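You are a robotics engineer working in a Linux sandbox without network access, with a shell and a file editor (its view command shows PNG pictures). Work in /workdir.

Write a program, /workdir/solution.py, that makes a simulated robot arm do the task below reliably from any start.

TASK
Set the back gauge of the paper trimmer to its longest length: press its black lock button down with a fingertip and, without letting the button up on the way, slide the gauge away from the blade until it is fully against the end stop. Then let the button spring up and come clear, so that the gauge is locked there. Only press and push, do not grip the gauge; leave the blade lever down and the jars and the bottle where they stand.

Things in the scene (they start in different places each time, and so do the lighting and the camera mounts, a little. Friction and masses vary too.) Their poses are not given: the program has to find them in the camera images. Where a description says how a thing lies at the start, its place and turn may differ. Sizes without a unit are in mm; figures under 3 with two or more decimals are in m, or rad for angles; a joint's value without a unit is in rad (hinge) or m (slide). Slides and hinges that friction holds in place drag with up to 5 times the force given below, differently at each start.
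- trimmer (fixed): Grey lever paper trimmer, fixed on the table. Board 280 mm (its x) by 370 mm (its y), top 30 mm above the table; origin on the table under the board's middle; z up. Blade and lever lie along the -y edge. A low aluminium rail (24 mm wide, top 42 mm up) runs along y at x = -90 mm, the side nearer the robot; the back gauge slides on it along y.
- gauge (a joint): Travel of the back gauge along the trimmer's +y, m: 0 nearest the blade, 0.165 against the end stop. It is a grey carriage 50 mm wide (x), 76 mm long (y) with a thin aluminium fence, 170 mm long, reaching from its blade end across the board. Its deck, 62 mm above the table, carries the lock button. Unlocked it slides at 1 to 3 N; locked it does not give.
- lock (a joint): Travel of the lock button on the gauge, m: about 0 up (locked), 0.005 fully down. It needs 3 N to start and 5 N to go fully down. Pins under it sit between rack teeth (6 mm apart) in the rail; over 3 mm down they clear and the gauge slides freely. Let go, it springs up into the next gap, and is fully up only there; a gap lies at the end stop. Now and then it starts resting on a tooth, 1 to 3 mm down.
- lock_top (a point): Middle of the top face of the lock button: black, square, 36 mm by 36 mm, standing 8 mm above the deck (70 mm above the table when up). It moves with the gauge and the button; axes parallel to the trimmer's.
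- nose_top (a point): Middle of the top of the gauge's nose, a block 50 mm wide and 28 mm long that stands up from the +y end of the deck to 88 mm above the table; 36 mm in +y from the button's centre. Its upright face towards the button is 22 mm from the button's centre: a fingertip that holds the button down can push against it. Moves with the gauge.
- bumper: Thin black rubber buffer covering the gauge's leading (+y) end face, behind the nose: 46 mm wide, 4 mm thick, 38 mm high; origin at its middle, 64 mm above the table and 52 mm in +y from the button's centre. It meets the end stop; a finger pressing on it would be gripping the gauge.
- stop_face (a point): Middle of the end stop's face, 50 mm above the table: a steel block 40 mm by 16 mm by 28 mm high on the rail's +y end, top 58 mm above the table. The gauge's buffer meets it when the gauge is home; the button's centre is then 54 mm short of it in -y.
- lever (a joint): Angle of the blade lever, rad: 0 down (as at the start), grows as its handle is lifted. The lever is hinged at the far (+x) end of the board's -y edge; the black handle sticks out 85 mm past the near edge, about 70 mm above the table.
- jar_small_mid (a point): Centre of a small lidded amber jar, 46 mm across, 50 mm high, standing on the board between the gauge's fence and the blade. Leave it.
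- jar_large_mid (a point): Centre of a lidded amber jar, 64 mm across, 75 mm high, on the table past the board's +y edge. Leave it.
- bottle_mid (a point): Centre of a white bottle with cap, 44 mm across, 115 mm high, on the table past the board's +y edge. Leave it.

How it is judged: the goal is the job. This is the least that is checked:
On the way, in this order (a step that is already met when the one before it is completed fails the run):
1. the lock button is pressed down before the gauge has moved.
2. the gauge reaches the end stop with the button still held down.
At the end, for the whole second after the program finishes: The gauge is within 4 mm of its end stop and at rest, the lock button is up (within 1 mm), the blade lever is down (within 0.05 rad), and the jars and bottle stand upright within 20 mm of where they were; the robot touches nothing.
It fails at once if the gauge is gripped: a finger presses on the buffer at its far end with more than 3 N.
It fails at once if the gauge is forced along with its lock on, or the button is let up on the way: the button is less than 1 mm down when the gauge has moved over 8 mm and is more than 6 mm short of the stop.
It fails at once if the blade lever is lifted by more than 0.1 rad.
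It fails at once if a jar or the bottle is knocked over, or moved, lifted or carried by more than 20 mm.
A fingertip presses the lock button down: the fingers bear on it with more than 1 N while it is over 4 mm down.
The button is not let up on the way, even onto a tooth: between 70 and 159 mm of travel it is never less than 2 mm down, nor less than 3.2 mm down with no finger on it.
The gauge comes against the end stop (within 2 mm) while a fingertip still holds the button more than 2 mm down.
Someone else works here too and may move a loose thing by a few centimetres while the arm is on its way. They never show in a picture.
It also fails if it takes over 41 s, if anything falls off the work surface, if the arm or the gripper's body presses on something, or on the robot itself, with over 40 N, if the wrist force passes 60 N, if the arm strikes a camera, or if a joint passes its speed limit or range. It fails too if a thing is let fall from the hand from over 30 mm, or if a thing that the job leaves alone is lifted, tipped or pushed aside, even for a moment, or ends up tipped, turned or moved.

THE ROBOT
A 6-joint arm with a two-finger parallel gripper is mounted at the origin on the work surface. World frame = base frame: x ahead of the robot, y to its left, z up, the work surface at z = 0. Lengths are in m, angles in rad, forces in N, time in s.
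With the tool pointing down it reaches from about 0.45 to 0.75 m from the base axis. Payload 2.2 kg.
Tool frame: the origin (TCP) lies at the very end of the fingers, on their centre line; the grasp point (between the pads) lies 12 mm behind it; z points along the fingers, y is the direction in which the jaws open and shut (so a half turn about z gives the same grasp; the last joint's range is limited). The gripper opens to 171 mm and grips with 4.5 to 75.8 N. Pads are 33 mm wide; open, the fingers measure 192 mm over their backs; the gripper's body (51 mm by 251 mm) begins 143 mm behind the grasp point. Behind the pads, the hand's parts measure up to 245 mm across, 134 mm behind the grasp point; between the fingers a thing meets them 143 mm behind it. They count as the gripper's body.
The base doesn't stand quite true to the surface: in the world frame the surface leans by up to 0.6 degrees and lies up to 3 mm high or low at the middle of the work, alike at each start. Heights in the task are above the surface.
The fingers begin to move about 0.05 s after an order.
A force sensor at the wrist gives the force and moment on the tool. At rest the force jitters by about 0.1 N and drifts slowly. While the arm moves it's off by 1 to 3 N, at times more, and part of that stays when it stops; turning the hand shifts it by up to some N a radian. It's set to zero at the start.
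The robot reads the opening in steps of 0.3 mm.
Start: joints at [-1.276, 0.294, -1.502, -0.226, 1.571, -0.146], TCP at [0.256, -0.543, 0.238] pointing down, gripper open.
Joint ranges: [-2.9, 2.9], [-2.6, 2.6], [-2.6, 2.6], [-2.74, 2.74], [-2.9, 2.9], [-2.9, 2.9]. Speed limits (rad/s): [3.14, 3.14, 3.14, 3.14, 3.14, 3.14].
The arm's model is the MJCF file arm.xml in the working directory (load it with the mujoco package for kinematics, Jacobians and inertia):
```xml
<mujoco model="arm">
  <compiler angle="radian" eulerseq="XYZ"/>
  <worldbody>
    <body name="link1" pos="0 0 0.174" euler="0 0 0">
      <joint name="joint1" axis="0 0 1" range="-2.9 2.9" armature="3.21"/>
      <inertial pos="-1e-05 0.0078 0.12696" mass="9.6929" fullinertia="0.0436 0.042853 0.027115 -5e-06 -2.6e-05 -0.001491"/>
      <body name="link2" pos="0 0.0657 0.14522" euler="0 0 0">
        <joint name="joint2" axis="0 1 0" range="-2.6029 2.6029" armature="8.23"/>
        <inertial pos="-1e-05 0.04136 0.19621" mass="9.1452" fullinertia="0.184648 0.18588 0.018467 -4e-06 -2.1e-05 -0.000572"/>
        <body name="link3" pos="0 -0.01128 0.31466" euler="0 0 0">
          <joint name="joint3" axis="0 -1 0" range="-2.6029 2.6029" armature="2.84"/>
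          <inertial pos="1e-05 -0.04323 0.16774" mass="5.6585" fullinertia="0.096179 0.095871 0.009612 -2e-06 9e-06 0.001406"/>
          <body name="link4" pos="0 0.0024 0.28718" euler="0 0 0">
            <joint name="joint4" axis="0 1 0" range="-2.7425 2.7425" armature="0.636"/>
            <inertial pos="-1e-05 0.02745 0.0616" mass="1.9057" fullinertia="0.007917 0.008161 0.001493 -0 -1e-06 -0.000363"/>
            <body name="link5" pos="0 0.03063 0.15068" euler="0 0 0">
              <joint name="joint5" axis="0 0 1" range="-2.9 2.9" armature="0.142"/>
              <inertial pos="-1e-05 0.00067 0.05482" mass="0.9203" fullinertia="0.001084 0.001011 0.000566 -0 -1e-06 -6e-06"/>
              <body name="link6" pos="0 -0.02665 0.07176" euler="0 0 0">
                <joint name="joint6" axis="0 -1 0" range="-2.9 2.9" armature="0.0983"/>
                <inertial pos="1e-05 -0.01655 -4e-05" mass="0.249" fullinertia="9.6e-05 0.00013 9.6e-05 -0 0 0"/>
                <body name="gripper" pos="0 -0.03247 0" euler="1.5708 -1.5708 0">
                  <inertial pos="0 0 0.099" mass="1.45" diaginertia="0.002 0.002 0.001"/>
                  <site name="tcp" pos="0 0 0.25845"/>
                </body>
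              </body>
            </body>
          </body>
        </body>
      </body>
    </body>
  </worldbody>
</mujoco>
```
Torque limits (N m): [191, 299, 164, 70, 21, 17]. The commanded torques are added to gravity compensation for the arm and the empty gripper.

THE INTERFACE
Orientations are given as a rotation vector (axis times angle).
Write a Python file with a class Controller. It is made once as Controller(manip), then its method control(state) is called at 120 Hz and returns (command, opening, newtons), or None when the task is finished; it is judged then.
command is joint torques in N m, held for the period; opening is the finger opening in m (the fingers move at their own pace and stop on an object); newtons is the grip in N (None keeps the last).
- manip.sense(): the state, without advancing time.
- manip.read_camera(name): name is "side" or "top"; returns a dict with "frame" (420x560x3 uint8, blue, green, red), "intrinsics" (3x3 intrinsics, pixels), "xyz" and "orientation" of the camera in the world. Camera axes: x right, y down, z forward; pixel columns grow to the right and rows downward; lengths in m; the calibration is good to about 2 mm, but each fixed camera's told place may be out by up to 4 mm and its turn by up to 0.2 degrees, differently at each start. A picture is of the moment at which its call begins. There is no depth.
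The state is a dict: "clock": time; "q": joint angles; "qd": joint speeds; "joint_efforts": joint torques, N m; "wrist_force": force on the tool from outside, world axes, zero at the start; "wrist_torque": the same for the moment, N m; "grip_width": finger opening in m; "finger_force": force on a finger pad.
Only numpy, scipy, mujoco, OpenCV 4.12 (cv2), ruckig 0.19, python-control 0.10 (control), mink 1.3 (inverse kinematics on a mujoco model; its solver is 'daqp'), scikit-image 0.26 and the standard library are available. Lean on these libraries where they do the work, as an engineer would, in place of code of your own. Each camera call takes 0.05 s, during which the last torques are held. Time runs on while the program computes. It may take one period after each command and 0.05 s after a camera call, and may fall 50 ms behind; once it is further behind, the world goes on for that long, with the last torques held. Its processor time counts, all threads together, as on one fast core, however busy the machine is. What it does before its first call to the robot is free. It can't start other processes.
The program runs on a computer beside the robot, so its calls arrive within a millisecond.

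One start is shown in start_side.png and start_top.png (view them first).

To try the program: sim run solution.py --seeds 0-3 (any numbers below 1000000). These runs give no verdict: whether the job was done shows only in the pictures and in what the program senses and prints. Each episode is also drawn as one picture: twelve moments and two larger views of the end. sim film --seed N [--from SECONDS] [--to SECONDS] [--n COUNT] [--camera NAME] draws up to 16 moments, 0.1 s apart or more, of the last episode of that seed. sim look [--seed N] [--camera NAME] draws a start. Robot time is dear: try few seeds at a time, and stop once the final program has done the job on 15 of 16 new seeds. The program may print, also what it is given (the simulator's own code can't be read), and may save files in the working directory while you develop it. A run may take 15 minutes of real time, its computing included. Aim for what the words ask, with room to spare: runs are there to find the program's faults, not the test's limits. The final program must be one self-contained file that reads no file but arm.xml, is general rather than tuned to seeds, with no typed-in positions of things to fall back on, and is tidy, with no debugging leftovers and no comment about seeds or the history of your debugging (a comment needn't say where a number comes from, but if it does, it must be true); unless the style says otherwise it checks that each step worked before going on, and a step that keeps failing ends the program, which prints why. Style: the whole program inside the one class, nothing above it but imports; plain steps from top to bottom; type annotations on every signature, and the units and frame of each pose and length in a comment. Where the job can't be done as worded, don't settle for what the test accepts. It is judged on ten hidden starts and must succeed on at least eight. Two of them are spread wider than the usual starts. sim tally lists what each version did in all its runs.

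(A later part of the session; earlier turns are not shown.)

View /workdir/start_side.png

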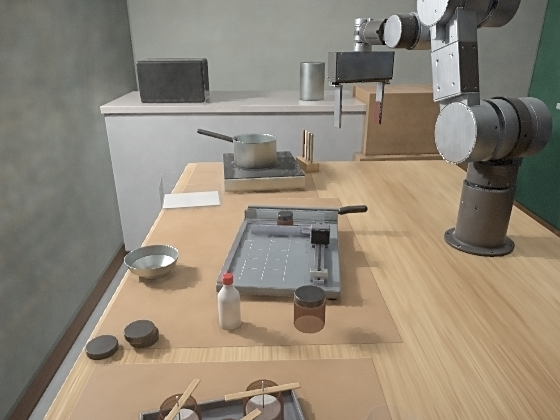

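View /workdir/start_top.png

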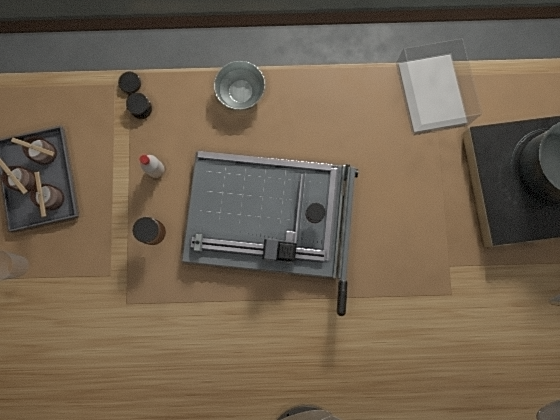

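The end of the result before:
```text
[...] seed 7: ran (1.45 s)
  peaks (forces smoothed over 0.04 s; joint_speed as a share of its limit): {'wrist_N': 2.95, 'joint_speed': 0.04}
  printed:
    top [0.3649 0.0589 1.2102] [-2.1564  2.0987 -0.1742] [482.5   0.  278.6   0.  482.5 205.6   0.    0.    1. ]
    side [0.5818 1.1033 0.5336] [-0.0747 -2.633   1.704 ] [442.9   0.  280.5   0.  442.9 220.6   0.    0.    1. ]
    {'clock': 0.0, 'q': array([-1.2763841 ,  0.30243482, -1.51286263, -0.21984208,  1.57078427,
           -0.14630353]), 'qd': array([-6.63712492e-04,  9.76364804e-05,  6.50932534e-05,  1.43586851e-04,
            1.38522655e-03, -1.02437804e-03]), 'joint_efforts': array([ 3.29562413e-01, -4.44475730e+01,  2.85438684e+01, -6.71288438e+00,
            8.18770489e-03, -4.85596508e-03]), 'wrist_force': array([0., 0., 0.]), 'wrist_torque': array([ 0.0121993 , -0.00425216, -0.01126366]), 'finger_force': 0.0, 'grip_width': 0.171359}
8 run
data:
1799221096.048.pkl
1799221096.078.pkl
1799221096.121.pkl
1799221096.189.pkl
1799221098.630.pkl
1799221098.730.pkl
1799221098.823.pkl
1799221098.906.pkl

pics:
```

```bash
cd /workdir; cat > viz.py <<'E'
import pickle,glob,cv2,numpy as np
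from scipy.spatial.transform import Rotation as R
def ortho(c,z,x0=0.25,x1=0.85,y0=-0.35,y1=0.45,s=0.001):
    X,Y=np.meshgrid(np.arange(x1,x0,-s),np.arange(y1,y0,-s),indexing='ij')
    P=np.stack([X,Y,np.full_like(X,z)],-1)
    p=(P-np.array(c['xyz']))@R.from_rotvec(c['orientation']).as_matrix()@np.array(c['intrinsics']).T
    return cv2.remap(c['frame'],(p[...,0]/p[...,2]).astype('f4'),(p[...,1]/p[...,2]).astype('f4'),cv2.INTER_CUBIC)
if __name__=='__main__':
    ims=[ortho(pickle.load(open(f,'rb'))['top'],0.042) for f in sorted(glob.glob('data/*'))]
    cv2.imwrite('/tmp/o.png',np.vstack([np.hstack(ims[i:i+2]) for i in (0,2)]))
    cv2.imwrite('/tmp/o2.png',np.vstack([np.hstack(ims[i:i+2]) for i in (4,6)]))
E
python viz.py
```

View /tmp/o.png

View /tmp/o2.png

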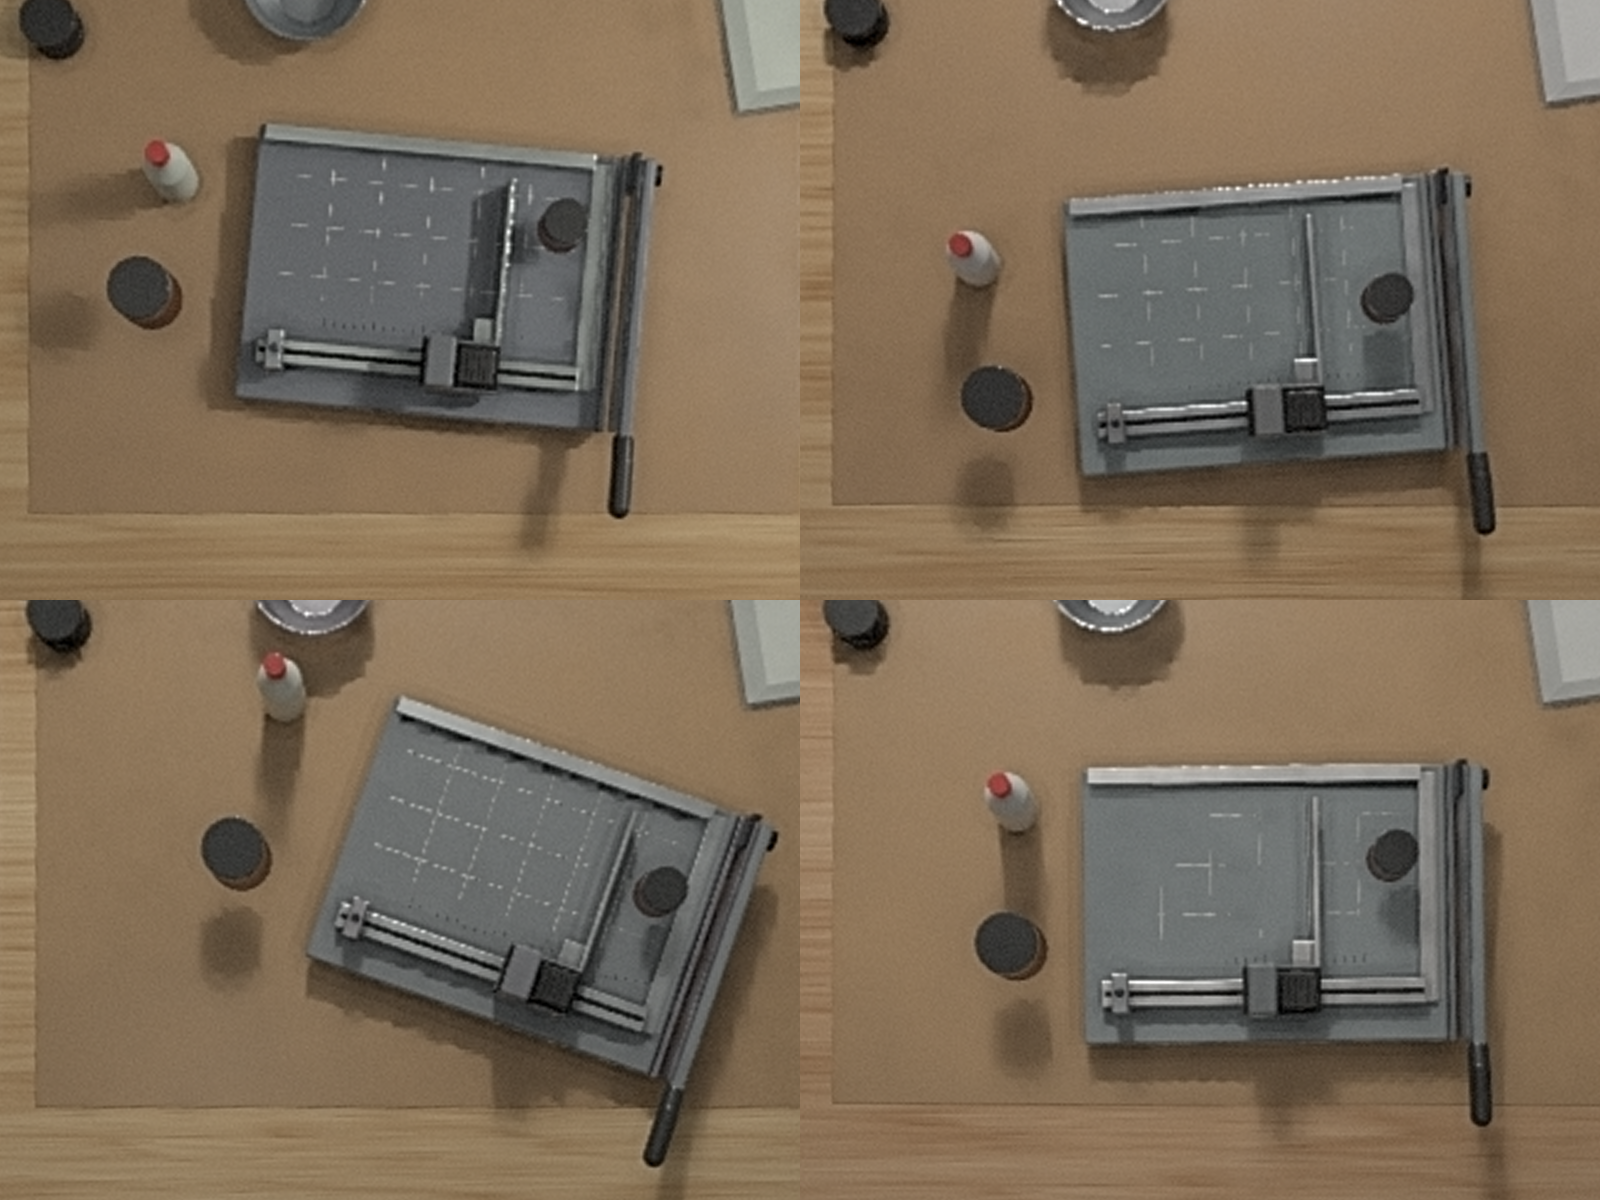

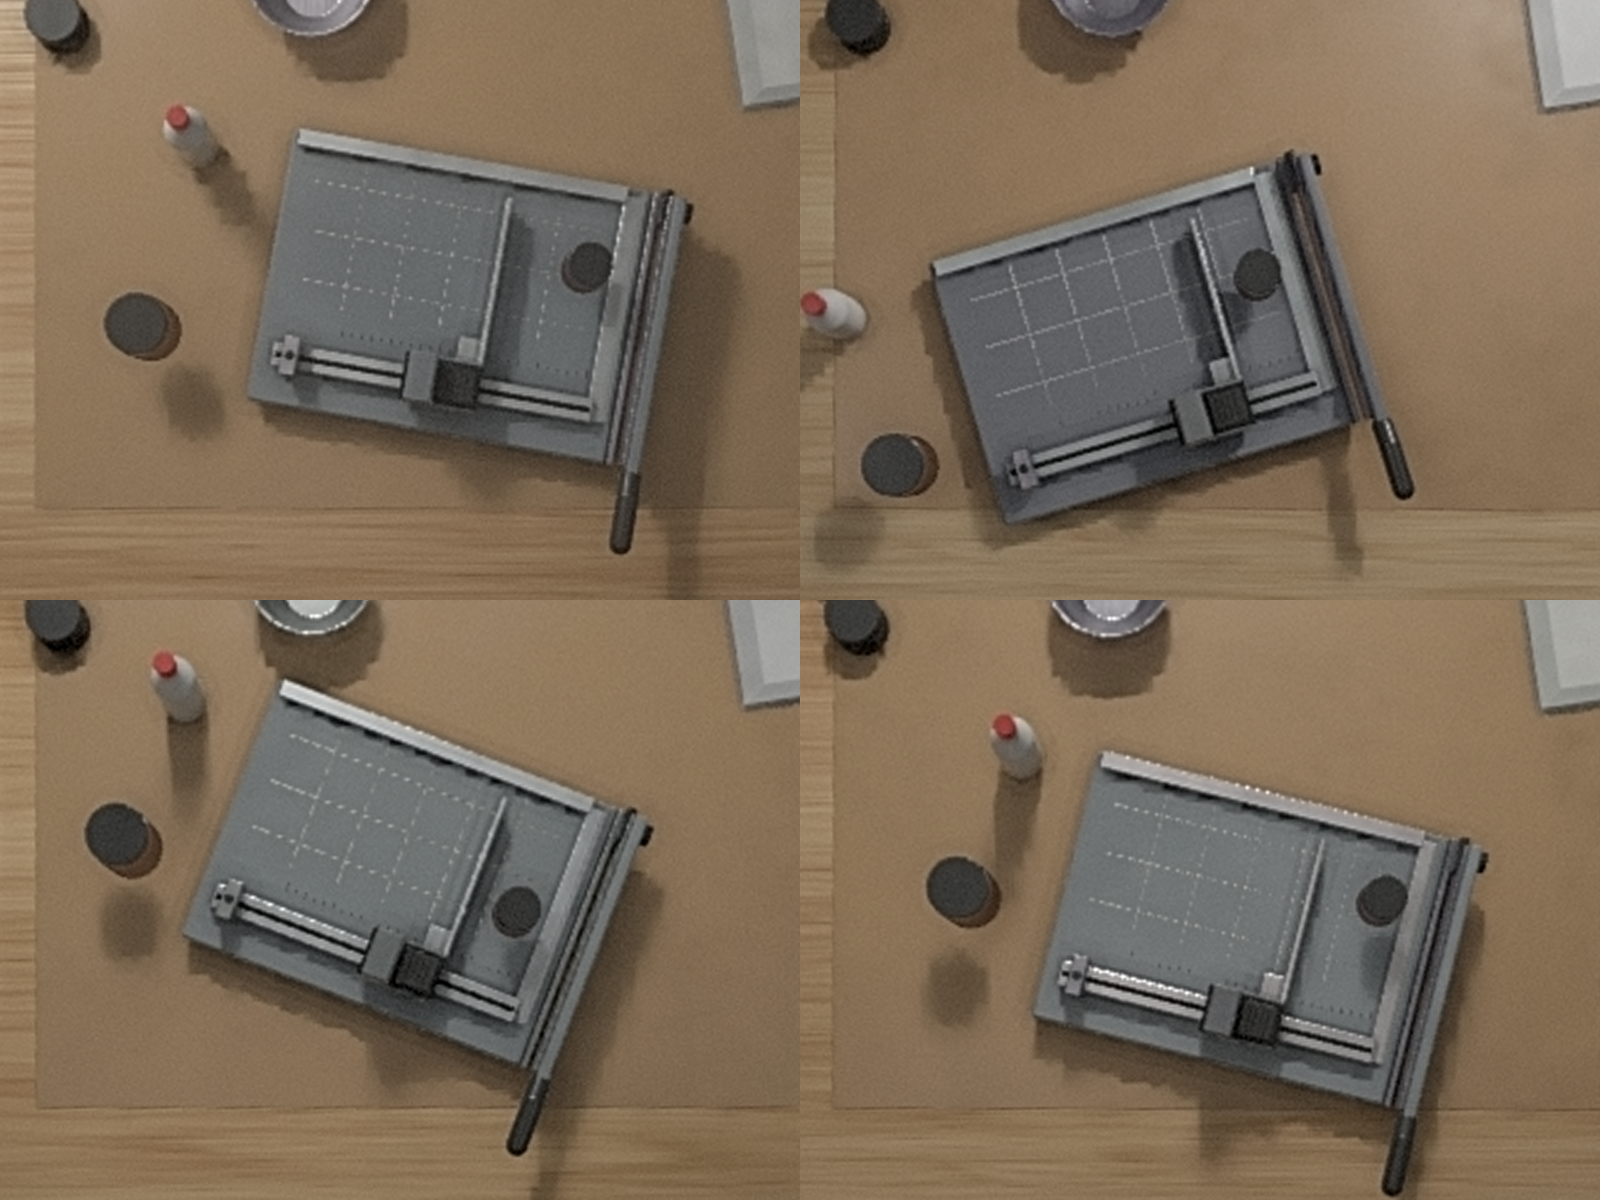

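```bash
cd /workdir; cat > kin.py <<'E'
import mujoco,numpy as np
from scipy.spatial.transform import Rotation as R
m=mujoco.MjModel.from_xml_path('arm.xml');d=mujoco.MjData(m)
q0=np.array([-1.276, 0.294, -1.502, -0.226, 1.571, -0.146])
def fk(q):
    d.qpos[:]=q;mujoco.mj_forward(m,d);J=np.zeros((6,6));mujoco.mj_jacSite(m,d,J[:3],J[3:],0);return d.site_xpos[0].copy(),d.site_xmat[0].reshape(3,3).copy(),J
print(fk(q0)[:2])
def ik(p,Rt,q):
    q=q.copy()
    for i in range(200):
        x,Rm,J=fk(q);e=np.r_[p-x,R.from_matrix(Rt@Rm.T).as_rotvec()];q+=np.clip(np.linalg.solve(J,e),-.1,.1)
    return q
np.set_printoptions(precision=3,suppress=True)
for s in(1,-1):
  Rt=np.diag([-s,s,-1.])
  for z in(.062,.16):
    for r in(.38,.39,.4,.42,.45,.55):
        q=ik(np.array([r,0,z]),Rt,np.array([0,0,-2,-.4,1.57,0.]));x,_,J=fk(q);M=np.zeros((6,6));mujoco.mj_fullM(m,M,d.qM) if hasattr(d,'qM') else None
        print(s,z,r,q,np.diag(np.linalg.inv(J@np.linalg.inv(M)@J.T))[:3])
E
python kin.py; python -c "import mujoco;print(mujoco.__version__)"
cat > per0.py <<'E'
import pickle,glob,cv2,numpy as np
from viz import *
out=[]
for f in sorted(glob.glob('data/*')):
    c=pickle.load(open(f,'rb'))['top']
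    o=ortho(c,0.03,0.2,0.95,-0.5,0.55,0.003).astype('f4')
    o=cv2.GaussianBlur(o,(0,0),1)
    w=(o[...,2]-o[...,0])/(o.sum(-1)+1)
    out.append(np.clip(128+w*600,0,255).astype('u1'))
cv2.imwrite('/tmp/w.png',np.vstack([np.hstack(out[:4]),np.hstack(out[4:])]))
E
python per0.py
```

View /tmp/w.png

```text
(array([ 0.2562671 , -0.54276095,  0.23885724]), array([[ 4.26656385e-01, -9.04413702e-01,  4.29577826e-04],
       [-9.04413435e-01, -4.26656592e-01, -7.01230805e-04],
       [ 8.17484959e-04, -8.93313571e-05, -9.99999662e-01]]))
3.10.0
Traceback (most recent call last):
  File "/workdir/kin.py", line 18, in <module>
    q=ik(np.array([r,0,z]),Rt,np.array([0,0,-2,-.4,1.57,0.]));x,_,J=fk(q);M=np.zeros((6,6));mujoco.mj_fullM(m,M,d.qM) if hasattr(d,'qM') else None
                                                                                            ~~~~~~~~~~~~~~~^^^^^^^^^^
TypeError: mj_fullM(): incompatible function arguments. The following argument types are supported:
    1. (m: mujoco._structs.MjModel, d: mujoco._structs.MjData, dst: typing.Annotated[numpy.typing.NDArray[numpy.float64], "[m, n]", "flags.writeable", "flags.c_contiguous"]) -> None

Invoked with: <mujoco._structs.MjModel object at 0x7fdcd4bd9070>, array([[0., 0., 0., 0., 0., 0.],
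       [0., 0., 0., 0., 0., 0.],
       [0., 0., 0., 0., 0., 0.],
       [0., 0., 0., 0., 0., 0.],
       [0., 0., 0., 0., 0., 0.],
       [0., 0., 0., 0., 0., 0.]]), array([ 3.912,  9.533, -0.207,  3.951, -0.434, -0.128,  0.814, -0.331,
        0.265,  0.021,  0.181,  0.   , -0.   ,  0.   ,  0.089,  0.099,
       -0.   ,  0.   , -0.   ,  0.   , -0.001])
```

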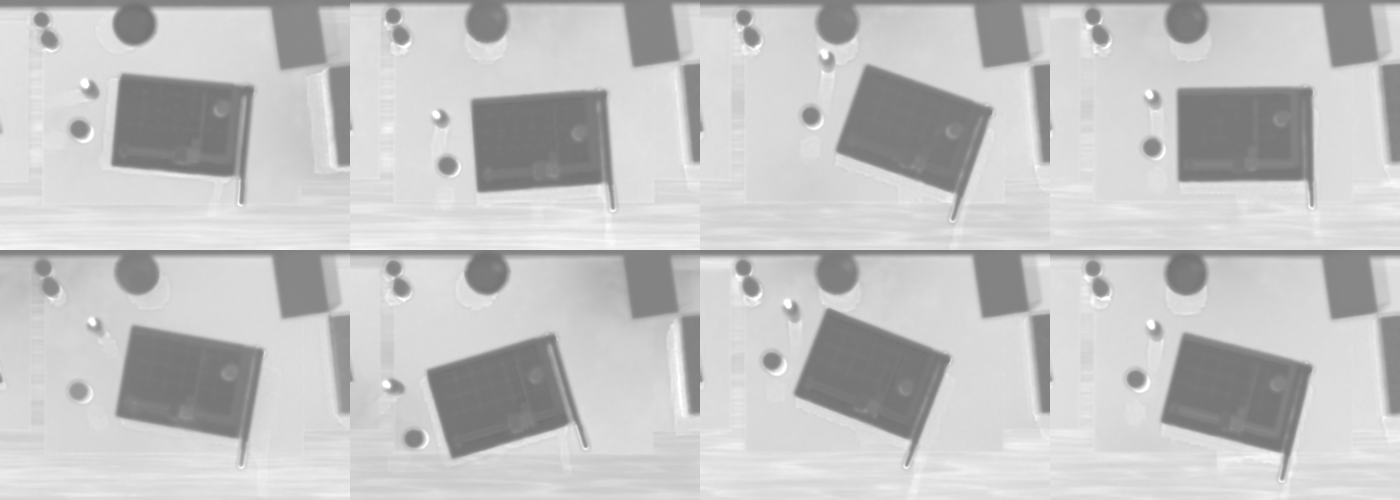

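```bash
cd /workdir; sed -i 's/mujoco.mj_fullM(m,M,d.qM) if.*/mujoco.mj_fullM(m,d,M)/' kin.py; python kin.py
cat > per1.py <<'E'
import pickle,glob,cv2,numpy as np,time
from scipy.spatial.transform import Rotation as R
from scipy.optimize import minimize
def rect(c,img,origin,yaw,z,xs,ys):
    X,Y=np.meshgrid(xs,ys,indexing='ij')
    co,si=np.cos(yaw),np.sin(yaw)
    P=np.stack([origin[0]+co*X-si*Y,origin[1]+si*X+co*Y,np.full_like(X,z)],-1)
    p=(P-np.array(c['xyz']))@(R.from_rotvec(c['orientation']).as_matrix()@np.array(c['intrinsics']).T)
    return cv2.remap(img,(p[...,0]/p[...,2]).astype('f4'),(p[...,1]/p[...,2]).astype('f4'),cv2.INTER_LINEAR)
def rot(a): return np.array([[np.cos(a),-np.sin(a)],[np.sin(a),np.cos(a)]])
def find(c):
    f=cv2.GaussianBlur(c['frame'].astype('f4'),(0,0),1)
    w=(f[...,2]-f[...,0])/(f.sum(-1)+1)
    grey=np.clip((0.07-w)/0.03,-1,1).astype('f4')
    s=.005; g=np.arange(-.45,.45,s)
    T=np.full((56+8,74+8),-1,'f4');T[4:-4,4:-4]=1
    best=(-1e9,)
    for yaw in np.radians(np.arange(-70,71,2)):
        o=rect(c,grey,(.6,0),yaw,.03,g,g)
        m=cv2.matchTemplate(o,T,cv2.TM_CCORR)/T.size
        i,j=np.unravel_index(m.argmax(),m.shape)
        if m[i,j]>best[0]: best=(m[i,j],yaw,np.array([.6,0])+rot(yaw)@[g[i]+31.5*s,g[j]+40.5*s])
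    sc,yaw,org=best
    L=cv2.cvtColor(c['frame'],cv2.COLOR_BGR2GRAY).astype('f4')
    xs=np.arange(-.12,-.06,.0005);ys=np.arange(-.13,.14,.002)
    b=(-1e9,)
    for a in yaw+np.radians(np.arange(-4,4.01,.1)):
        p=np.log(rect(c,L,org,a,.042,xs,ys)+10).mean(1)
        r=(p[:-28]+p[28:])/2-p[14:-14]
        if r.max()>b[0]: b=(r.max(),a,xs[14+r.argmax()])
    org=org+rot(b[1])@[b[2]+.09,0]
    return sc,b[0],b[1]-yaw,b[2],b[1],org
if __name__=='__main__':
  out=[];acc=[]
  for f in sorted(glob.glob('data/*')):
    D=pickle.load(open(f,'rb'))
    for k in('top2','top'):
        c=D[k];t=time.process_time();r=find(c);print(np.round(r[:5],4),r[5].round(4),time.process_time()-t)
    out.append(rect(c,c['frame'],r[5],r[4],.07,np.arange(-.13,-.05,.00033),np.arange(-.22,.22,.00033)))
  cv2.imwrite('/tmp/w.png',np.vstack(out))
E
python per1.py
```

View /tmp/w.png

```text
(array([ 0.2562671 , -0.54276095,  0.23885724]), array([[ 4.26656385e-01, -9.04413702e-01,  4.29577826e-04],
       [-9.04413435e-01, -4.26656592e-01, -7.01230805e-04],
       [ 8.17484959e-04, -8.93313571e-05, -9.99999662e-01]]))
1 0.062 0.38 [-0.232  0.043 -2.614 -1.086  1.571  2.909] [122.324  27.767 322.666]
1 0.062 0.39 [-0.226  0.072 -2.58  -1.082  1.571  2.915] [115.318  26.631 288.595]
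1 0.062 0.4 [-0.22   0.1   -2.546 -1.076  1.571  2.921] [109.917  25.589 259.495]
1 0.062 0.42 [-0.21   0.154 -2.478 -1.061  1.571 -3.351] [102.488  23.748 212.894]
1 0.062 0.45 [-0.196  2.376 -3.91  -4.716  1.571 -3.337] [ 52.259  23.103 206.541]
1 0.062 0.55 [-0.16   2.313 -4.284 -5.027  1.571 -3.301] [ 68.276  17.491 112.884]
1 0.16 0.38 [-0.232 -0.337 -2.412 -0.504  1.571  2.909] [193.839  28.226  90.074]
1 0.16 0.39 [-0.226 -0.295 -2.386 -0.52   1.571  2.915] [182.357  26.93   88.721]
1 0.16 0.4 [-0.22  -0.255 -2.36  -0.534  1.571  2.921] [172.348  25.754  86.937]
1 0.16 0.42 [-0.21  -0.178 -2.304 -0.555  1.571  2.932] [156.157  23.708  82.489]
1 0.16 0.45 [-0.196 -0.071 -2.214 -0.572  1.571  2.946] [139.492  21.246  74.779]
1 0.16 0.55 [-0.16   0.238 -1.872 -0.539  1.571  2.982] [123.864  16.224  51.444]
-1 0.062 0.38 [-0.232  0.043 -2.614 -1.086  1.571 -0.232] [122.323  27.767 322.667]
-1 0.062 0.39 [-0.226  0.072 -2.58  -1.082  1.571 -0.226] [115.318  26.631 288.596]
-1 0.062 0.4 [-0.22   0.1   -2.546 -1.076  1.571 -0.22 ] [109.916  25.589 259.496]
-1 0.062 0.42 [-0.21   0.154 -2.478 -1.061  1.571 -0.21 ] [102.487  23.748 212.894]
-1 0.062 0.45 [-0.196  0.228 -2.373 -1.03   1.571 -0.196] [ 96.679  21.475 163.337]
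-1 0.062 0.55 [-0.16   0.456 -1.999 -0.884  1.571 -0.16 ] [99.361 16.597 82.414]
-1 0.16 0.38 [-0.232 -0.337 -2.412 -0.504  1.571 -0.232] [193.839  28.226  90.075]
-1 0.16 0.39 [-0.226 -0.295 -2.386 -0.52   1.571 -0.226] [182.357  26.93   88.722]
-1 0.16 0.4 [-0.22  -0.255 -2.36  -0.534  1.571 -0.22 ] [172.348  25.754  86.938]
-1 0.16 0.42 [-0.21  -0.178 -2.304 -0.555  1.571 -0.21 ] [156.157  23.708  82.489]
-1 0.16 0.45 [-0.196 -0.071 -2.214 -0.572  1.571 -0.196] [139.491  21.246  74.779]
-1 0.16 0.55 [-0.16   0.238 -1.872 -0.539  1.571 -0.16 ] [123.864  16.224  51.444]
[ 0.9073  1.1777  0.0122 -0.0885 -0.0925] [0.576  0.0201] 0.09042425700000001
[ 0.9075  1.1732  0.0122 -0.0885 -0.0925] [0.576  0.0201] 0.08137970500000014
[ 0.8941  0.975   0.0035 -0.091   0.0733] [ 0.5293 -0.0425] 0.08231563200000003
[ 0.8939  1.0021  0.0035 -0.091   0.0733] [ 0.5293 -0.0425] 0.0756841479999999
[ 0.8813  0.9927  0.0122 -0.0885 -0.3368] [ 0.5662 -0.0755] 0.08041891200000006
[ 0.8812  1.0114  0.0157 -0.088  -0.3334] [ 0.5666 -0.0756] 0.07688736900000004
[ 0.8945  1.0312  0.014  -0.0895  0.014 ] [ 0.548  -0.0175] 0.07958793100000006
[ 0.8944  1.0353  0.014  -0.0895  0.014 ] [ 0.548  -0.0175] 0.07843494999999989
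[ 0.9007  0.8788 -0.0017 -0.0905 -0.1763] [5.564e-01 1.000e-04] 0.07849284999999995
[ 0.9009  0.8736 -0.0017 -0.09   -0.1763] [ 0.5568 -0.    ] 0.075697758
[ 0.909   1.084   0.0087 -0.0895  0.288 ] [0.5101 0.1069] 0.07507275700000005
[ 0.9087  1.0793  0.0087 -0.0895  0.288 ] [0.5101 0.1069] 0.07754558
[ 0.8883  1.1071  0.0157 -0.0895 -0.3683] [0.5797 0.0486] 0.08051222200000008
[ 0.8883  1.1256  0.0157 -0.0895 -0.3683] [0.5797 0.0486] 0.07840633999999991
[ 0.8813  1.0644 -0.0035 -0.0875 -0.2478] [ 0.5169 -0.0231] 0.08091818099999992
[ 0.8811  1.0761 -0.0035 -0.0875 -0.2478] [ 0.5169 -0.0231] 0.07698515899999991
```

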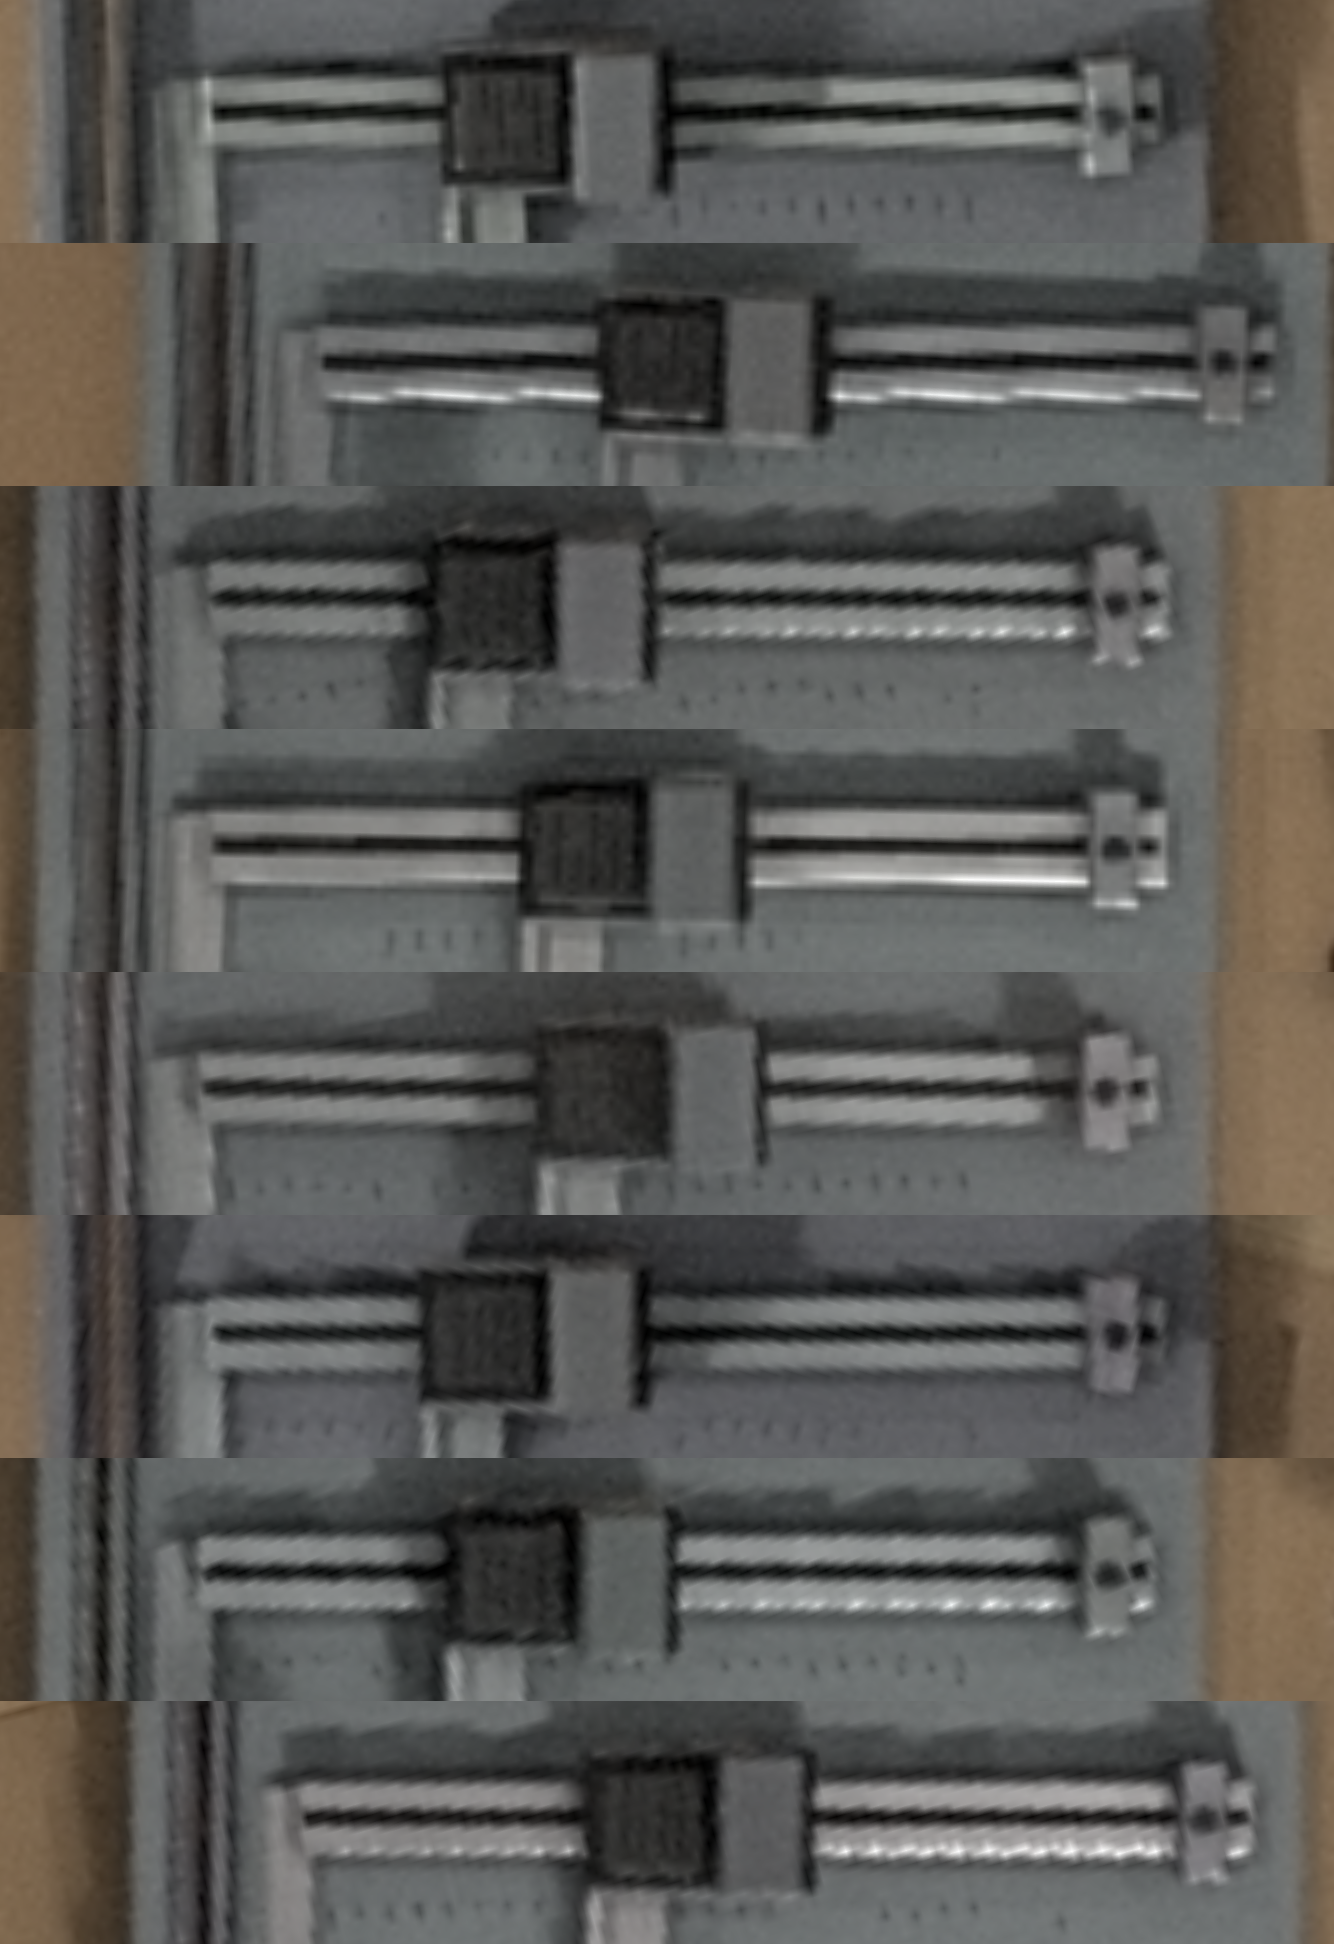

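```bash
cd /workdir; cat > solution.py <<'E'
"""Sets the paper trimmer's back gauge against its end stop with the shut fingertips."""
from collections import deque
from typing import Any, Generator, Iterator

import cv2
import mink
import mujoco
import numpy as np
import ruckig
from scipy.spatial.transform import Rotation


class Controller:
    """Look, press the button, slide to the stop, let go, check.

    Units are m, rad, N and s. The "rail frame" has the trimmer's axes (+y towards the end
    stop, z up), and its origin lies on the table under the rail's centre line, level with
    the middle of the board. Steps are generators that yield one set of joint torques a tick.
    """

    DT = 1 / 120

    # The trimmer: lengths in m, rail frame.
    OUTLINE = (0.280, 0.405)  # x and y size of the board together with blade and lever
    OUTLINE_MID = (0.090, -0.0175)  # x, y of that outline's middle
    BOARD_Z, RAIL_Z, STOP_Z, BUTTON_Z = 0.030, 0.042, 0.058, 0.070  # heights of the top faces
    HOME_GAP = 0.054  # from the button's centre to the stop's face when the gauge is home
    TRAVEL = 0.165  # of the gauge, along y
    NOSE_GAP = 0.022  # from the button's centre to the nose's upright face

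    # The hand: lengths in m, rail frame.
    LEAN = 0.17  # rad about y, wrist away from the base: keeps the elbow clear of its limit
    TIP_HALF_THICKNESS = 0.0105  # of the shut fingers, along y
    AIM = (-0.010, -0.002)  # x, y of the TCP from the button's centre
    HOVER_Z = 0.108  # TCP height that clears the nose
    TRANSIT_Z = 0.200  # TCP height for swinging over the table

    # Forces in N.
    GRIP = 40.0
    PRESS = 13.0  # down on the button, which bottoms at 5 N
    PUSH = 24.0  # along the rail; the gauge drags with 15 N at most
    OVERLOAD = 45.0

    ATTEMPTS = 3

    class StepFailed(Exception):
        """A step's check did not pass."""

    def __init__(self, manip: Any) -> None:
        self.manip = manip
        self.model = mujoco.MjModel.from_xml_path("arm.xml")
        self.model.opt.gravity[:] = 0.0  # the robot compensates gravity itself
        self.data = mujoco.MjData(self.model)
        self.ik = mink.Configuration(self.model)
        self.ik_task = mink.FrameTask("tcp", "site", position_cost=1.0, orientation_cost=0.5)
        self.ik_limits = [mink.ConfigurationLimit(self.model, min_distance_from_limits=0.03)]

        self.state: dict[str, Any] = {}
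        self.q_ref = np.zeros(6)  # rad
        self.qd_ref = np.zeros(6)  # rad/s
        self.q_integral = np.zeros(6)  # rad s
        self.origin = np.zeros(3)  # of the rail frame: m, world
        self.axes = np.eye(3)  # of the rail frame: columns, world
        self.tip_ref = np.zeros(3)  # wanted TCP position: m, rail frame
        self.tip_velocity = np.zeros(3)  # wanted TCP velocity: m/s, rail frame
        self.forces: deque[np.ndarray] = deque(maxlen=24)  # latest wrist forces: N, world
        self.force_zero = np.zeros(3)  # N, world
        self.steps = self.job()

    def control(self, state: dict[str, Any]) -> tuple[np.ndarray, float, float] | None:
        self.state = state
        self.forces.append(np.array(state["wrist_force"]))
        self.data.qpos[:] = state["q"]
        self.data.qvel[:] = state["qd"]
        mujoco.mj_forward(self.model, self.data)
        torques = next(self.steps, None)
        return None if torques is None else (torques, 0.0, self.GRIP)

    # ------------------------------------------------------------------ the job

    def job(self) -> Iterator[np.ndarray]:
        q_park = np.array(self.state["q"])  # rad; here the arm hides nothing from the camera
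        self.q_ref = q_park.copy()
        yield from self.hold(0.05)
        picture = self.manip.read_camera("top")
        self.find_rail(picture)
        home_y = self.find_stop(picture) - self.HOME_GAP
        button_y = self.find_button(picture)
        print(self.origin, self.axes[0], home_y, button_y)
        try:
            yield from self.go_above(button_y)
            yield from self.press()
            bottom_z = yield from self.slide(home_y - button_y)
            yield from self.let_go()
            yield from self.check_locked(bottom_z)
        except self.StepFailed as why:
            print(why)
        yield from self.withdraw(q_park)
        print(self.find_button(self.manip.read_camera("top")) - home_y)

    def go_above(self, button_y: float) -> Iterator[np.ndarray]:
        """Bring the fingertips over the button, which lies at button_y (m, rail frame)."""
        above = np.array([self.AIM[0], button_y + self.AIM[1], self.TRANSIT_Z])
        yield from self.move_joints(self.solve_ik(above, 30))
        self.tip_ref = above
        yield from self.move_tip(np.array([above[0], above[1], self.HOVER_Z]), 0.15)
        yield from self.zero_force()

    def press(self) -> Iterator[np.ndarray]:
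        for i in range(600):
            speed = 0.025 if self.tip()[2] > self.BUTTON_Z + 0.011 else 0.008
            down = np.clip(0.0005 * (self.PRESS - self.force()[2]), -speed, speed)
            yield self.drive_tip(np.array([0.0, 0.0, -down]))
            if self.force(12)[2] > self.PRESS - 1.0:
                return
        raise self.StepFailed("no press")

    def slide(self, distance: float) -> Generator[np.ndarray, None, float]:
        start_y = self.tip()[1]
        for i in range(1200):
            force = self.force()
            left = distance - (self.tip()[1] - start_y)
            speed = min(0.04, 0.008 + 2.0 * max(left - 0.006, 0.0), 0.004 + 0.04 * i * self.DT)
            along = np.clip(0.001 * (self.PUSH + force[1]), -speed, speed)
            yield self.drive_tip(np.array([0.0002 * force[0], along, 0.0003 * (force[2] - self.PRESS)]))
            if -self.force(24)[1] > self.PUSH - 2.0:
                print("slid", self.tip()[1] - start_y, distance)
                return float(self.tip()[2])
        raise self.StepFailed("no stop")

    def let_go(self) -> Iterator[np.ndarray]:
        for i in range(90):
            force = self.force()
            yield self.drive_tip(np.array([0.0002 * force[0], 0.0004 * (4.0 + force[1]), 0.0003 * (force[2] - self.PRESS)]))
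        top = self.tip()[2] + 0.008
        while self.tip()[2] < top:
            yield self.drive_tip(np.array([0.0, 0.0002 * min(3.0 + self.force()[1], 0.0), 0.008]))
        yield from self.move_tip(self.tip_ref + [0.0, -0.008, 0.0], 0.03)

    def check_locked(self, bottom_z: float) -> Iterator[np.ndarray]:
        yield from self.zero_force()
        for i in range(400):
            yield self.drive_tip(np.array([0.0, 0.0, -0.003]))
            if self.force()[2] > 1.5:
                break
        print("rise", self.tip()[2] - bottom_z)

    def withdraw(self, q_park: np.ndarray) -> Iterator[np.ndarray]:
        yield from self.move_tip(np.array([*self.tip_ref[:2], self.TRANSIT_Z]), 0.15)
        yield from self.move_joints(q_park)
        yield from self.hold(0.2)

    # ------------------------------------------------------------------ seeing

    def find_rail(self, picture: dict[str, Any]) -> None:
        """Set the rail frame: roughly from the grey outline, then finely from the rail's groove."""
        colour = cv2.GaussianBlur(picture["frame"].astype(np.float32), (0, 0), 1.0)
        warmth = (colour[..., 2] - colour[..., 0]) / (colour.sum(axis=2) + 1.0)
        greyness = np.clip((0.07 - warmth) / 0.03, -1.0, 1.0)  # +1 on grey, -1 on the brown table

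        cell, rim = 0.005, 4  # m a cell; cells of table wanted around the outline
        grid = np.arange(-0.5, 0.5, cell)  # m, around the middle of the picture
        shape = np.round(np.array(self.OUTLINE) / cell).astype(int)
        template = np.pad(np.ones(shape, np.float32), rim, constant_values=-1.0)
        sight = Rotation.from_rotvec(picture["orientation"]).apply([0.0, 0.0, 1.0])
        middle = picture["xyz"] - sight * picture["xyz"][2] / sight[2]  # m, world, on the table
        fits = []
        for yaw in np.radians(np.arange(-80, 81, 2)):  # the rail is on the robot's side
            view = self.rectify(picture, greyness, middle, self.turn(yaw), grid, grid, self.BOARD_Z)
            match = cv2.matchTemplate(view, template, cv2.TM_CCORR) / template.size
            corner = np.array(np.unravel_index(match.argmax(), match.shape))
            fits.append((match.max(), yaw, grid[corner] + cell * (np.array(template.shape) - 1) / 2))
        score, rough_yaw, centre = max(fits, key=lambda fit: fit[0])
        if score < 0.7:
            raise self.StepFailed("the trimmer's outline is not in the top picture")
        rough = middle + self.turn(rough_yaw) @ [*(centre - self.OUTLINE_MID), 0.0]

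        xs, ys = np.arange(-0.03, 0.03, 0.0005), np.arange(-0.14, 0.14, 0.002)  # m, rail frame
        flank = 14  # samples from the dark groove to the bright metal on either side
        shade = self.shade(picture)
        fits = []
        for yaw in rough_yaw + np.radians(np.arange(-4, 4, 0.1)):
            across = self.rectify(picture, shade, rough, self.turn(yaw), xs, ys, self.RAIL_Z).mean(axis=1)
            groove = (across[: -2 * flank] + across[2 * flank :]) / 2 - across[flank:-flank]
            fits.append((groove.max(), yaw, xs[flank + groove.argmax()]))
        contrast, yaw, x = max(fits)
        if contrast < 0.3:
            raise self.StepFailed("the rail does not show on the trimmer")
        self.axes = self.turn(yaw)
        self.origin = rough + x * self.axes[:, 0]

    def find_stop(self, picture: dict[str, Any]) -> float:
        """Return y of the stop's face (m, rail frame): the block is wider than the rail and pale."""
        step, block, side = 0.0005, 32, 16  # m a sample; samples on the block and on either side
        xs = np.array([-0.017, -0.016, -0.015, 0.015, 0.016, 0.017])
        ys = np.arange(0.115, 0.185, step)
        along = self.rectify(picture, self.shade(picture), self.origin, self.axes, xs, ys, self.STOP_Z).mean(axis=0)
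        template = np.pad(np.full(block, 1 / block), side, constant_values=-0.5 / side)
        contrast = np.correlate(along, template)
        print('stop contrast', contrast.max())
        if contrast.max() < 0.08:
            raise self.StepFailed("the end stop does not show on the rail")
        return float(ys[contrast.argmax() + side] - step / 2)

    def find_button(self, picture: dict[str, Any]) -> float:
        """Return y of the button's centre (m, rail frame): the darkest square over the rail."""
        step, square = 0.0005, 84  # m a sample; samples over the button and the dark gap around it
        xs, ys = np.arange(-0.015, 0.0151, 0.001), np.arange(-0.125, 0.135, step)
        along = self.rectify(picture, self.shade(picture), self.origin, self.axes, xs, ys, self.BUTTON_Z).mean(axis=0)
        windows = np.convolve(along, np.full(square, 1 / square), "valid")
        print('button contrast', np.median(along) - windows.min())
        if np.median(along) - windows.min() < 0.3:
            raise self.StepFailed("the lock button does not show on the rail")
        return float(ys[windows.argmin()] + step * (square - 1) / 2)

    @staticmethod
    def shade(picture: dict[str, Any]) -> np.ndarray:
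        """Log brightness, so that contrasts depend little on the lighting."""
        return np.log(cv2.cvtColor(picture["frame"], cv2.COLOR_BGR2GRAY).astype(np.float32) + 10.0)

    @staticmethod
    def turn(yaw: float) -> np.ndarray:
        """Rotation matrix for yaw (rad) about the world's z."""
        return Rotation.from_euler("z", yaw).as_matrix()

    @staticmethod
    def rectify(picture: dict[str, Any], image: np.ndarray, origin: np.ndarray, axes: np.ndarray,
                xs: np.ndarray, ys: np.ndarray, z: float) -> np.ndarray:
        """Sample image on the grid xs by ys at height z (m) of the frame origin, axes (m, world)."""
        to_pixels = np.asarray(picture["intrinsics"]) @ Rotation.from_rotvec(picture["orientation"]).as_matrix().T
        plane = to_pixels @ np.column_stack([axes[:, :2], origin + [0.0, 0.0, z] - picture["xyz"]])
        points = np.stack(np.meshgrid(xs, ys, indexing="ij"), axis=-1).astype(np.float32)
        return cv2.remap(image, cv2.perspectiveTransform(points, plane), None, cv2.INTER_LINEAR)

    # ------------------------------------------------------------------ feeling

    def tip(self) -> np.ndarray:
        """Measured TCP position: m, rail frame."""
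        return (self.data.site("tcp").xpos - self.origin) @ self.axes

    def force(self, ticks: int = 2) -> np.ndarray:
        """Contact force on the fingers, averaged over the last ticks: N, rail frame."""
        return (np.mean(list(self.forces)[-ticks:], axis=0) - self.force_zero) @ self.axes

    def zero_force(self) -> Iterator[np.ndarray]:
        yield from self.hold(0.3)
        self.force_zero = np.mean(self.forces, axis=0)

    # ------------------------------------------------------------------ moving

    def hold(self, seconds: float) -> Iterator[np.ndarray]:
        self.tip_velocity = np.zeros(3)
        for _ in range(round(seconds / self.DT)):
            yield self.servo(self.q_ref)

    def move_joints(self, goal: np.ndarray) -> Iterator[np.ndarray]:
        """Move to the joint angles goal (rad)."""
        for q in self.path(self.q_ref, goal, speed=1.0, acceleration=2.0):
            yield self.servo(q)

    def move_tip(self, goal: np.ndarray, speed: float) -> Iterator[np.ndarray]:
        """Move the TCP in a straight line to goal (m, rail frame) at speed (m/s)."""
        self.tip_velocity = np.zeros(3)
        for point in self.path(self.tip_ref, goal, speed, acceleration=0.5):
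            self.tip_ref = point
            yield self.servo(self.solve_ik(point, 2))

    def drive_tip(self, velocity: np.ndarray) -> np.ndarray:
        """Torques for one tick of TCP motion at velocity (m/s, rail frame), smoothed."""
        if np.linalg.norm(self.force()) > self.OVERLOAD:
            raise self.StepFailed("the fingers met too great a force")
        self.tip_velocity += 0.35 * (velocity - self.tip_velocity)
        self.tip_ref = self.tip_ref + self.tip_velocity * self.DT
        return self.servo(self.solve_ik(self.tip_ref, 2))

    def path(self, start: np.ndarray, goal: np.ndarray, speed: float, acceleration: float) -> Iterator[np.ndarray]:
        """Points, one a tick, of a straight jerk-limited move from rest to rest."""
        size = len(start)
        wish = ruckig.InputParameter(size)
        wish.current_position, wish.target_position = list(start), list(goal)
        wish.max_velocity = [speed] * size
        wish.max_acceleration = [acceleration] * size
        wish.max_jerk = [8.0 * acceleration] * size
        wish.synchronization = ruckig.Synchronization.Phase
        trajectory = ruckig.Trajectory(size)
        ruckig.Ruckig(size).calculate(wish, trajectory)
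        for time in np.arange(self.DT, trajectory.duration + self.DT, self.DT):
            yield np.array(trajectory.at_time(min(time, trajectory.duration))[0])

    def solve_ik(self, tip: np.ndarray, iterations: int) -> np.ndarray:
        """Joint angles (rad) that put the TCP at tip (m, rail frame), jaws shutting along the rail."""
        attitude = self.axes @ Rotation.from_euler("y", self.LEAN).as_matrix() @ np.diag([1.0, -1.0, -1.0])
        target = mink.SE3.from_rotation_and_translation(mink.SO3.from_matrix(attitude), self.origin + self.axes @ tip)
        self.ik_task.set_target(target)
        self.ik.update(self.q_ref)
        for _ in range(iterations):
            step = mink.solve_ik(self.ik, [self.ik_task], 1.0, "daqp", damping=1e-6, limits=self.ik_limits)
            self.ik.integrate_inplace(np.clip(step, -0.2, 0.2), 1.0)
        return self.ik.q.copy()

    def servo(self, q: np.ndarray) -> np.ndarray:
        """Computed-torque PID (N m) that takes the joints to q (rad) by the next tick."""
        qd = (q - self.q_ref) / self.DT
        qdd = (qd - self.qd_ref) / self.DT
        error = self.q_ref - self.data.qpos
        self.q_integral = np.clip(self.q_integral + error * self.DT, -0.003, 0.003)
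        wanted = qdd + 55.0 * (self.qd_ref - self.data.qvel) + 1100.0 * error + 6000.0 * self.q_integral
        self.q_ref, self.qd_ref = q, qd
        torques = np.zeros(6)
        mujoco.mj_mulM(self.model, self.data, torques, wanted)
        return torques + self.data.qfrc_bias
E
cat > pertest.py <<'E'
import pickle,glob,time,numpy as np
from solution import Controller
for f in sorted(glob.glob('data/*')):
    c=Controller(None);p=pickle.load(open(f,'rb'))['top'];t=time.process_time()
    c.find_rail(p);s=c.find_stop(p);b=c.find_button(p)
    print(c.origin.round(4),round(np.arctan2(c.axes[1,0],c.axes[0,0]),4),'stop',round(s,4),'btn',round(b,4),'gauge',round(.165-(s-.054-b),4),time.process_time()-t)
    c.q_ref=np.array([-1.276, 0.294, -1.502, -0.226, 1.571, -0.146]);t=time.process_time();print(c.solve_ik(np.array([0,b,.2]),30).round(2),time.process_time()-t)
E
python pertest.py
cat > mkdbg.sh <<'E'
cat solution.py > dbg.py
cat >> dbg.py <<'F'

import pickle, time as _t, os
_Base=Controller
class Controller(_Base):
    def __init__(s,m):
        super().__init__(m); s.log=[]; s.pics=[]; s.last=None
    def control(s,st):
        r=super().control(st)
        g=s.steps.gi_yieldfrom if r is not None else None
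        name=g.__name__ if g is not None else ''
        if name=='attempt' and g.gi_yieldfrom is not None: name=g.gi_yieldfrom.__name__
        if r is not None: s.log.append((name,np.r_[st['clock'],s.tip(),s.tip_ref,s.force(1),s.q_ref-s.data.qpos,r[0],st['grip_width'],st['q'],st['qd']]))
        else:
            os.makedirs('logs',exist_ok=True)
            pickle.dump(dict(log=s.log,origin=s.origin,axes=s.axes),open('logs/%.4f_%.4f.pkl'%tuple(s.origin[:2]),'wb'))
        return r
F
E
cat > plot.py <<'E'
import pickle,sys,glob,os,numpy as np,cv2
fs=sorted(glob.glob('logs/*'),key=os.path.getmtime)
f=sys.argv[1] if len(sys.argv)>1 and sys.argv[1].endswith('pkl') else fs[int(sys.argv[1]) if len(sys.argv)>1 else -1]
D=pickle.load(open(f,'rb'));N=[l[0] for l in D['log']];A=np.array([l[1] for l in D['log']])
idx=[i for i,n in enumerate(N) if n not in('go_above','withdraw','hold','look')];sl=slice(idx[0]-30,idx[-1]+30)
t=A[sl,0];B=A[sl];n=N[sl]
rows=[('F xyz',B[:,7:10]),('z mm',np.clip(B[:,[3,6]]*1e3,0,82)),('y mm',B[:,[2,5]]*1e3),('err mm',(B[:,4:7]-B[:,1:4])*1e3),('tau',B[:,16:22])]
W,H=1500,240;im=np.full((H*len(rows),W,3),255,'u1');col=[(0,0,220),(0,150,0),(220,0,0),(0,150,200),(150,0,150),(90,90,90)]
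X=60+(t-t[0])/(t[-1]-t[0])*(W-70)
for k,(nm,Y) in enumerate(rows):
    lo,hi=Y.min(),Y.max();y=lambda v:k*H+H-15-(v-lo)/(hi-lo)*(H-30)
    for v in np.linspace(lo,hi,6):cv2.line(im,(60,int(y(v))),(W,int(y(v))),(225,)*3);cv2.putText(im,'%.1f'%v,(0,int(y(v))+4),0,.45,(0,0,0))
    for j in range(Y.shape[1]):cv2.polylines(im,[np.c_[X,y(Y[:,j])].astype('i4')],False,col[j])
    cv2.putText(im,nm,(70,k*H+30),0,.6,(0,0,0))
for i in range(1,len(n)):
    if n[i]!=n[i-1]:cv2.line(im,(int(X[i]),0),(int(X[i]),len(im)),(150,)*3);cv2.putText(im,'%s %.1f'%(n[i],t[i]),(int(X[i]),12),0,.45,(0,0,0))
cv2.imwrite('/tmp/p.png',im);print(f,'max dt',np.diff(A[:,0]).max(),'max qerr',abs(A[:,10:16]).max(0).round(4))
E
```

```text
stop contrast 0.7615768685936928
button contrast 0.5792316879544934
[0.4863 0.0282 0.    ] -0.0925 stop 0.1378 btn -0.0522 gauge 0.029 0.07869895700000007
[-0.22  0.11 -1.75 -0.12  1.55 -0.12] 0.0024999210000000716
stop contrast 0.49773699045181274
button contrast 0.6484498665446328
[ 0.4372 -0.0129  0.    ] 0.0733 stop 0.1393 btn -0.0377 gauge 0.042 0.07211967499999994
[-0.27 -0.02 -1.89 -0.14  1.51 -0.34] 0.0022986220000000834
stop contrast 0.5825510770082474
button contrast 0.8015915779840386
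[ 0.4816 -0.0454  0.    ] -0.3351 stop 0.1398 btn -0.0592 gauge 0.02 0.07221132799999985
[-0.39  0.08 -1.78 -0.12  1.56 -0.06] 0.0022903720000000405
stop contrast 0.6490805745124817
button contrast 0.7398369510968528
[ 0.4579 -0.0166  0.    ] 0.014 stop 0.1378 btn -0.0297 gauge 0.0515 0.0724182470000001
[-0.26  0.04 -1.83 -0.13  1.53 -0.27] 0.0023966419999998934
stop contrast 0.46004238724708557
button contrast 0.6285214140301658
[0.4681 0.0174 0.    ] -0.178 stop 0.1368 btn -0.0227 gauge 0.0595 0.07130497400000002
[-0.2   0.05 -1.81 -0.12  1.57 -0.02] 0.002298992000000055
stop contrast 0.6028478667140007
button contrast 0.6272125783420748
[0.4221 0.0873 0.    ] 0.288 stop 0.1338 btn -0.0662 gauge 0.019 0.07056430199999997
[-0.1  -0.02 -1.9  -0.15  1.51 -0.38] 0.0022902519999998816
stop contrast 0.4718655198812485
button contrast 0.7943829212869922
[0.4974 0.0846 0.    ] -0.3683 stop 0.1358 btn -0.0547 gauge 0.0285 0.07274297400000007
[-0.14  0.08 -1.78 -0.13  1.61  0.23] 0.0023274909999999593
stop contrast 0.5422316640615463
button contrast 0.7721605641501297
[0.4376 0.0301 0.    ] -0.2478 stop 0.1383 btn -0.0367 gauge 0.044 0.07091922400000006
[-0.22 -0.07 -1.93 -0.12  1.58  0.03] 0.0022728910000000546
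```

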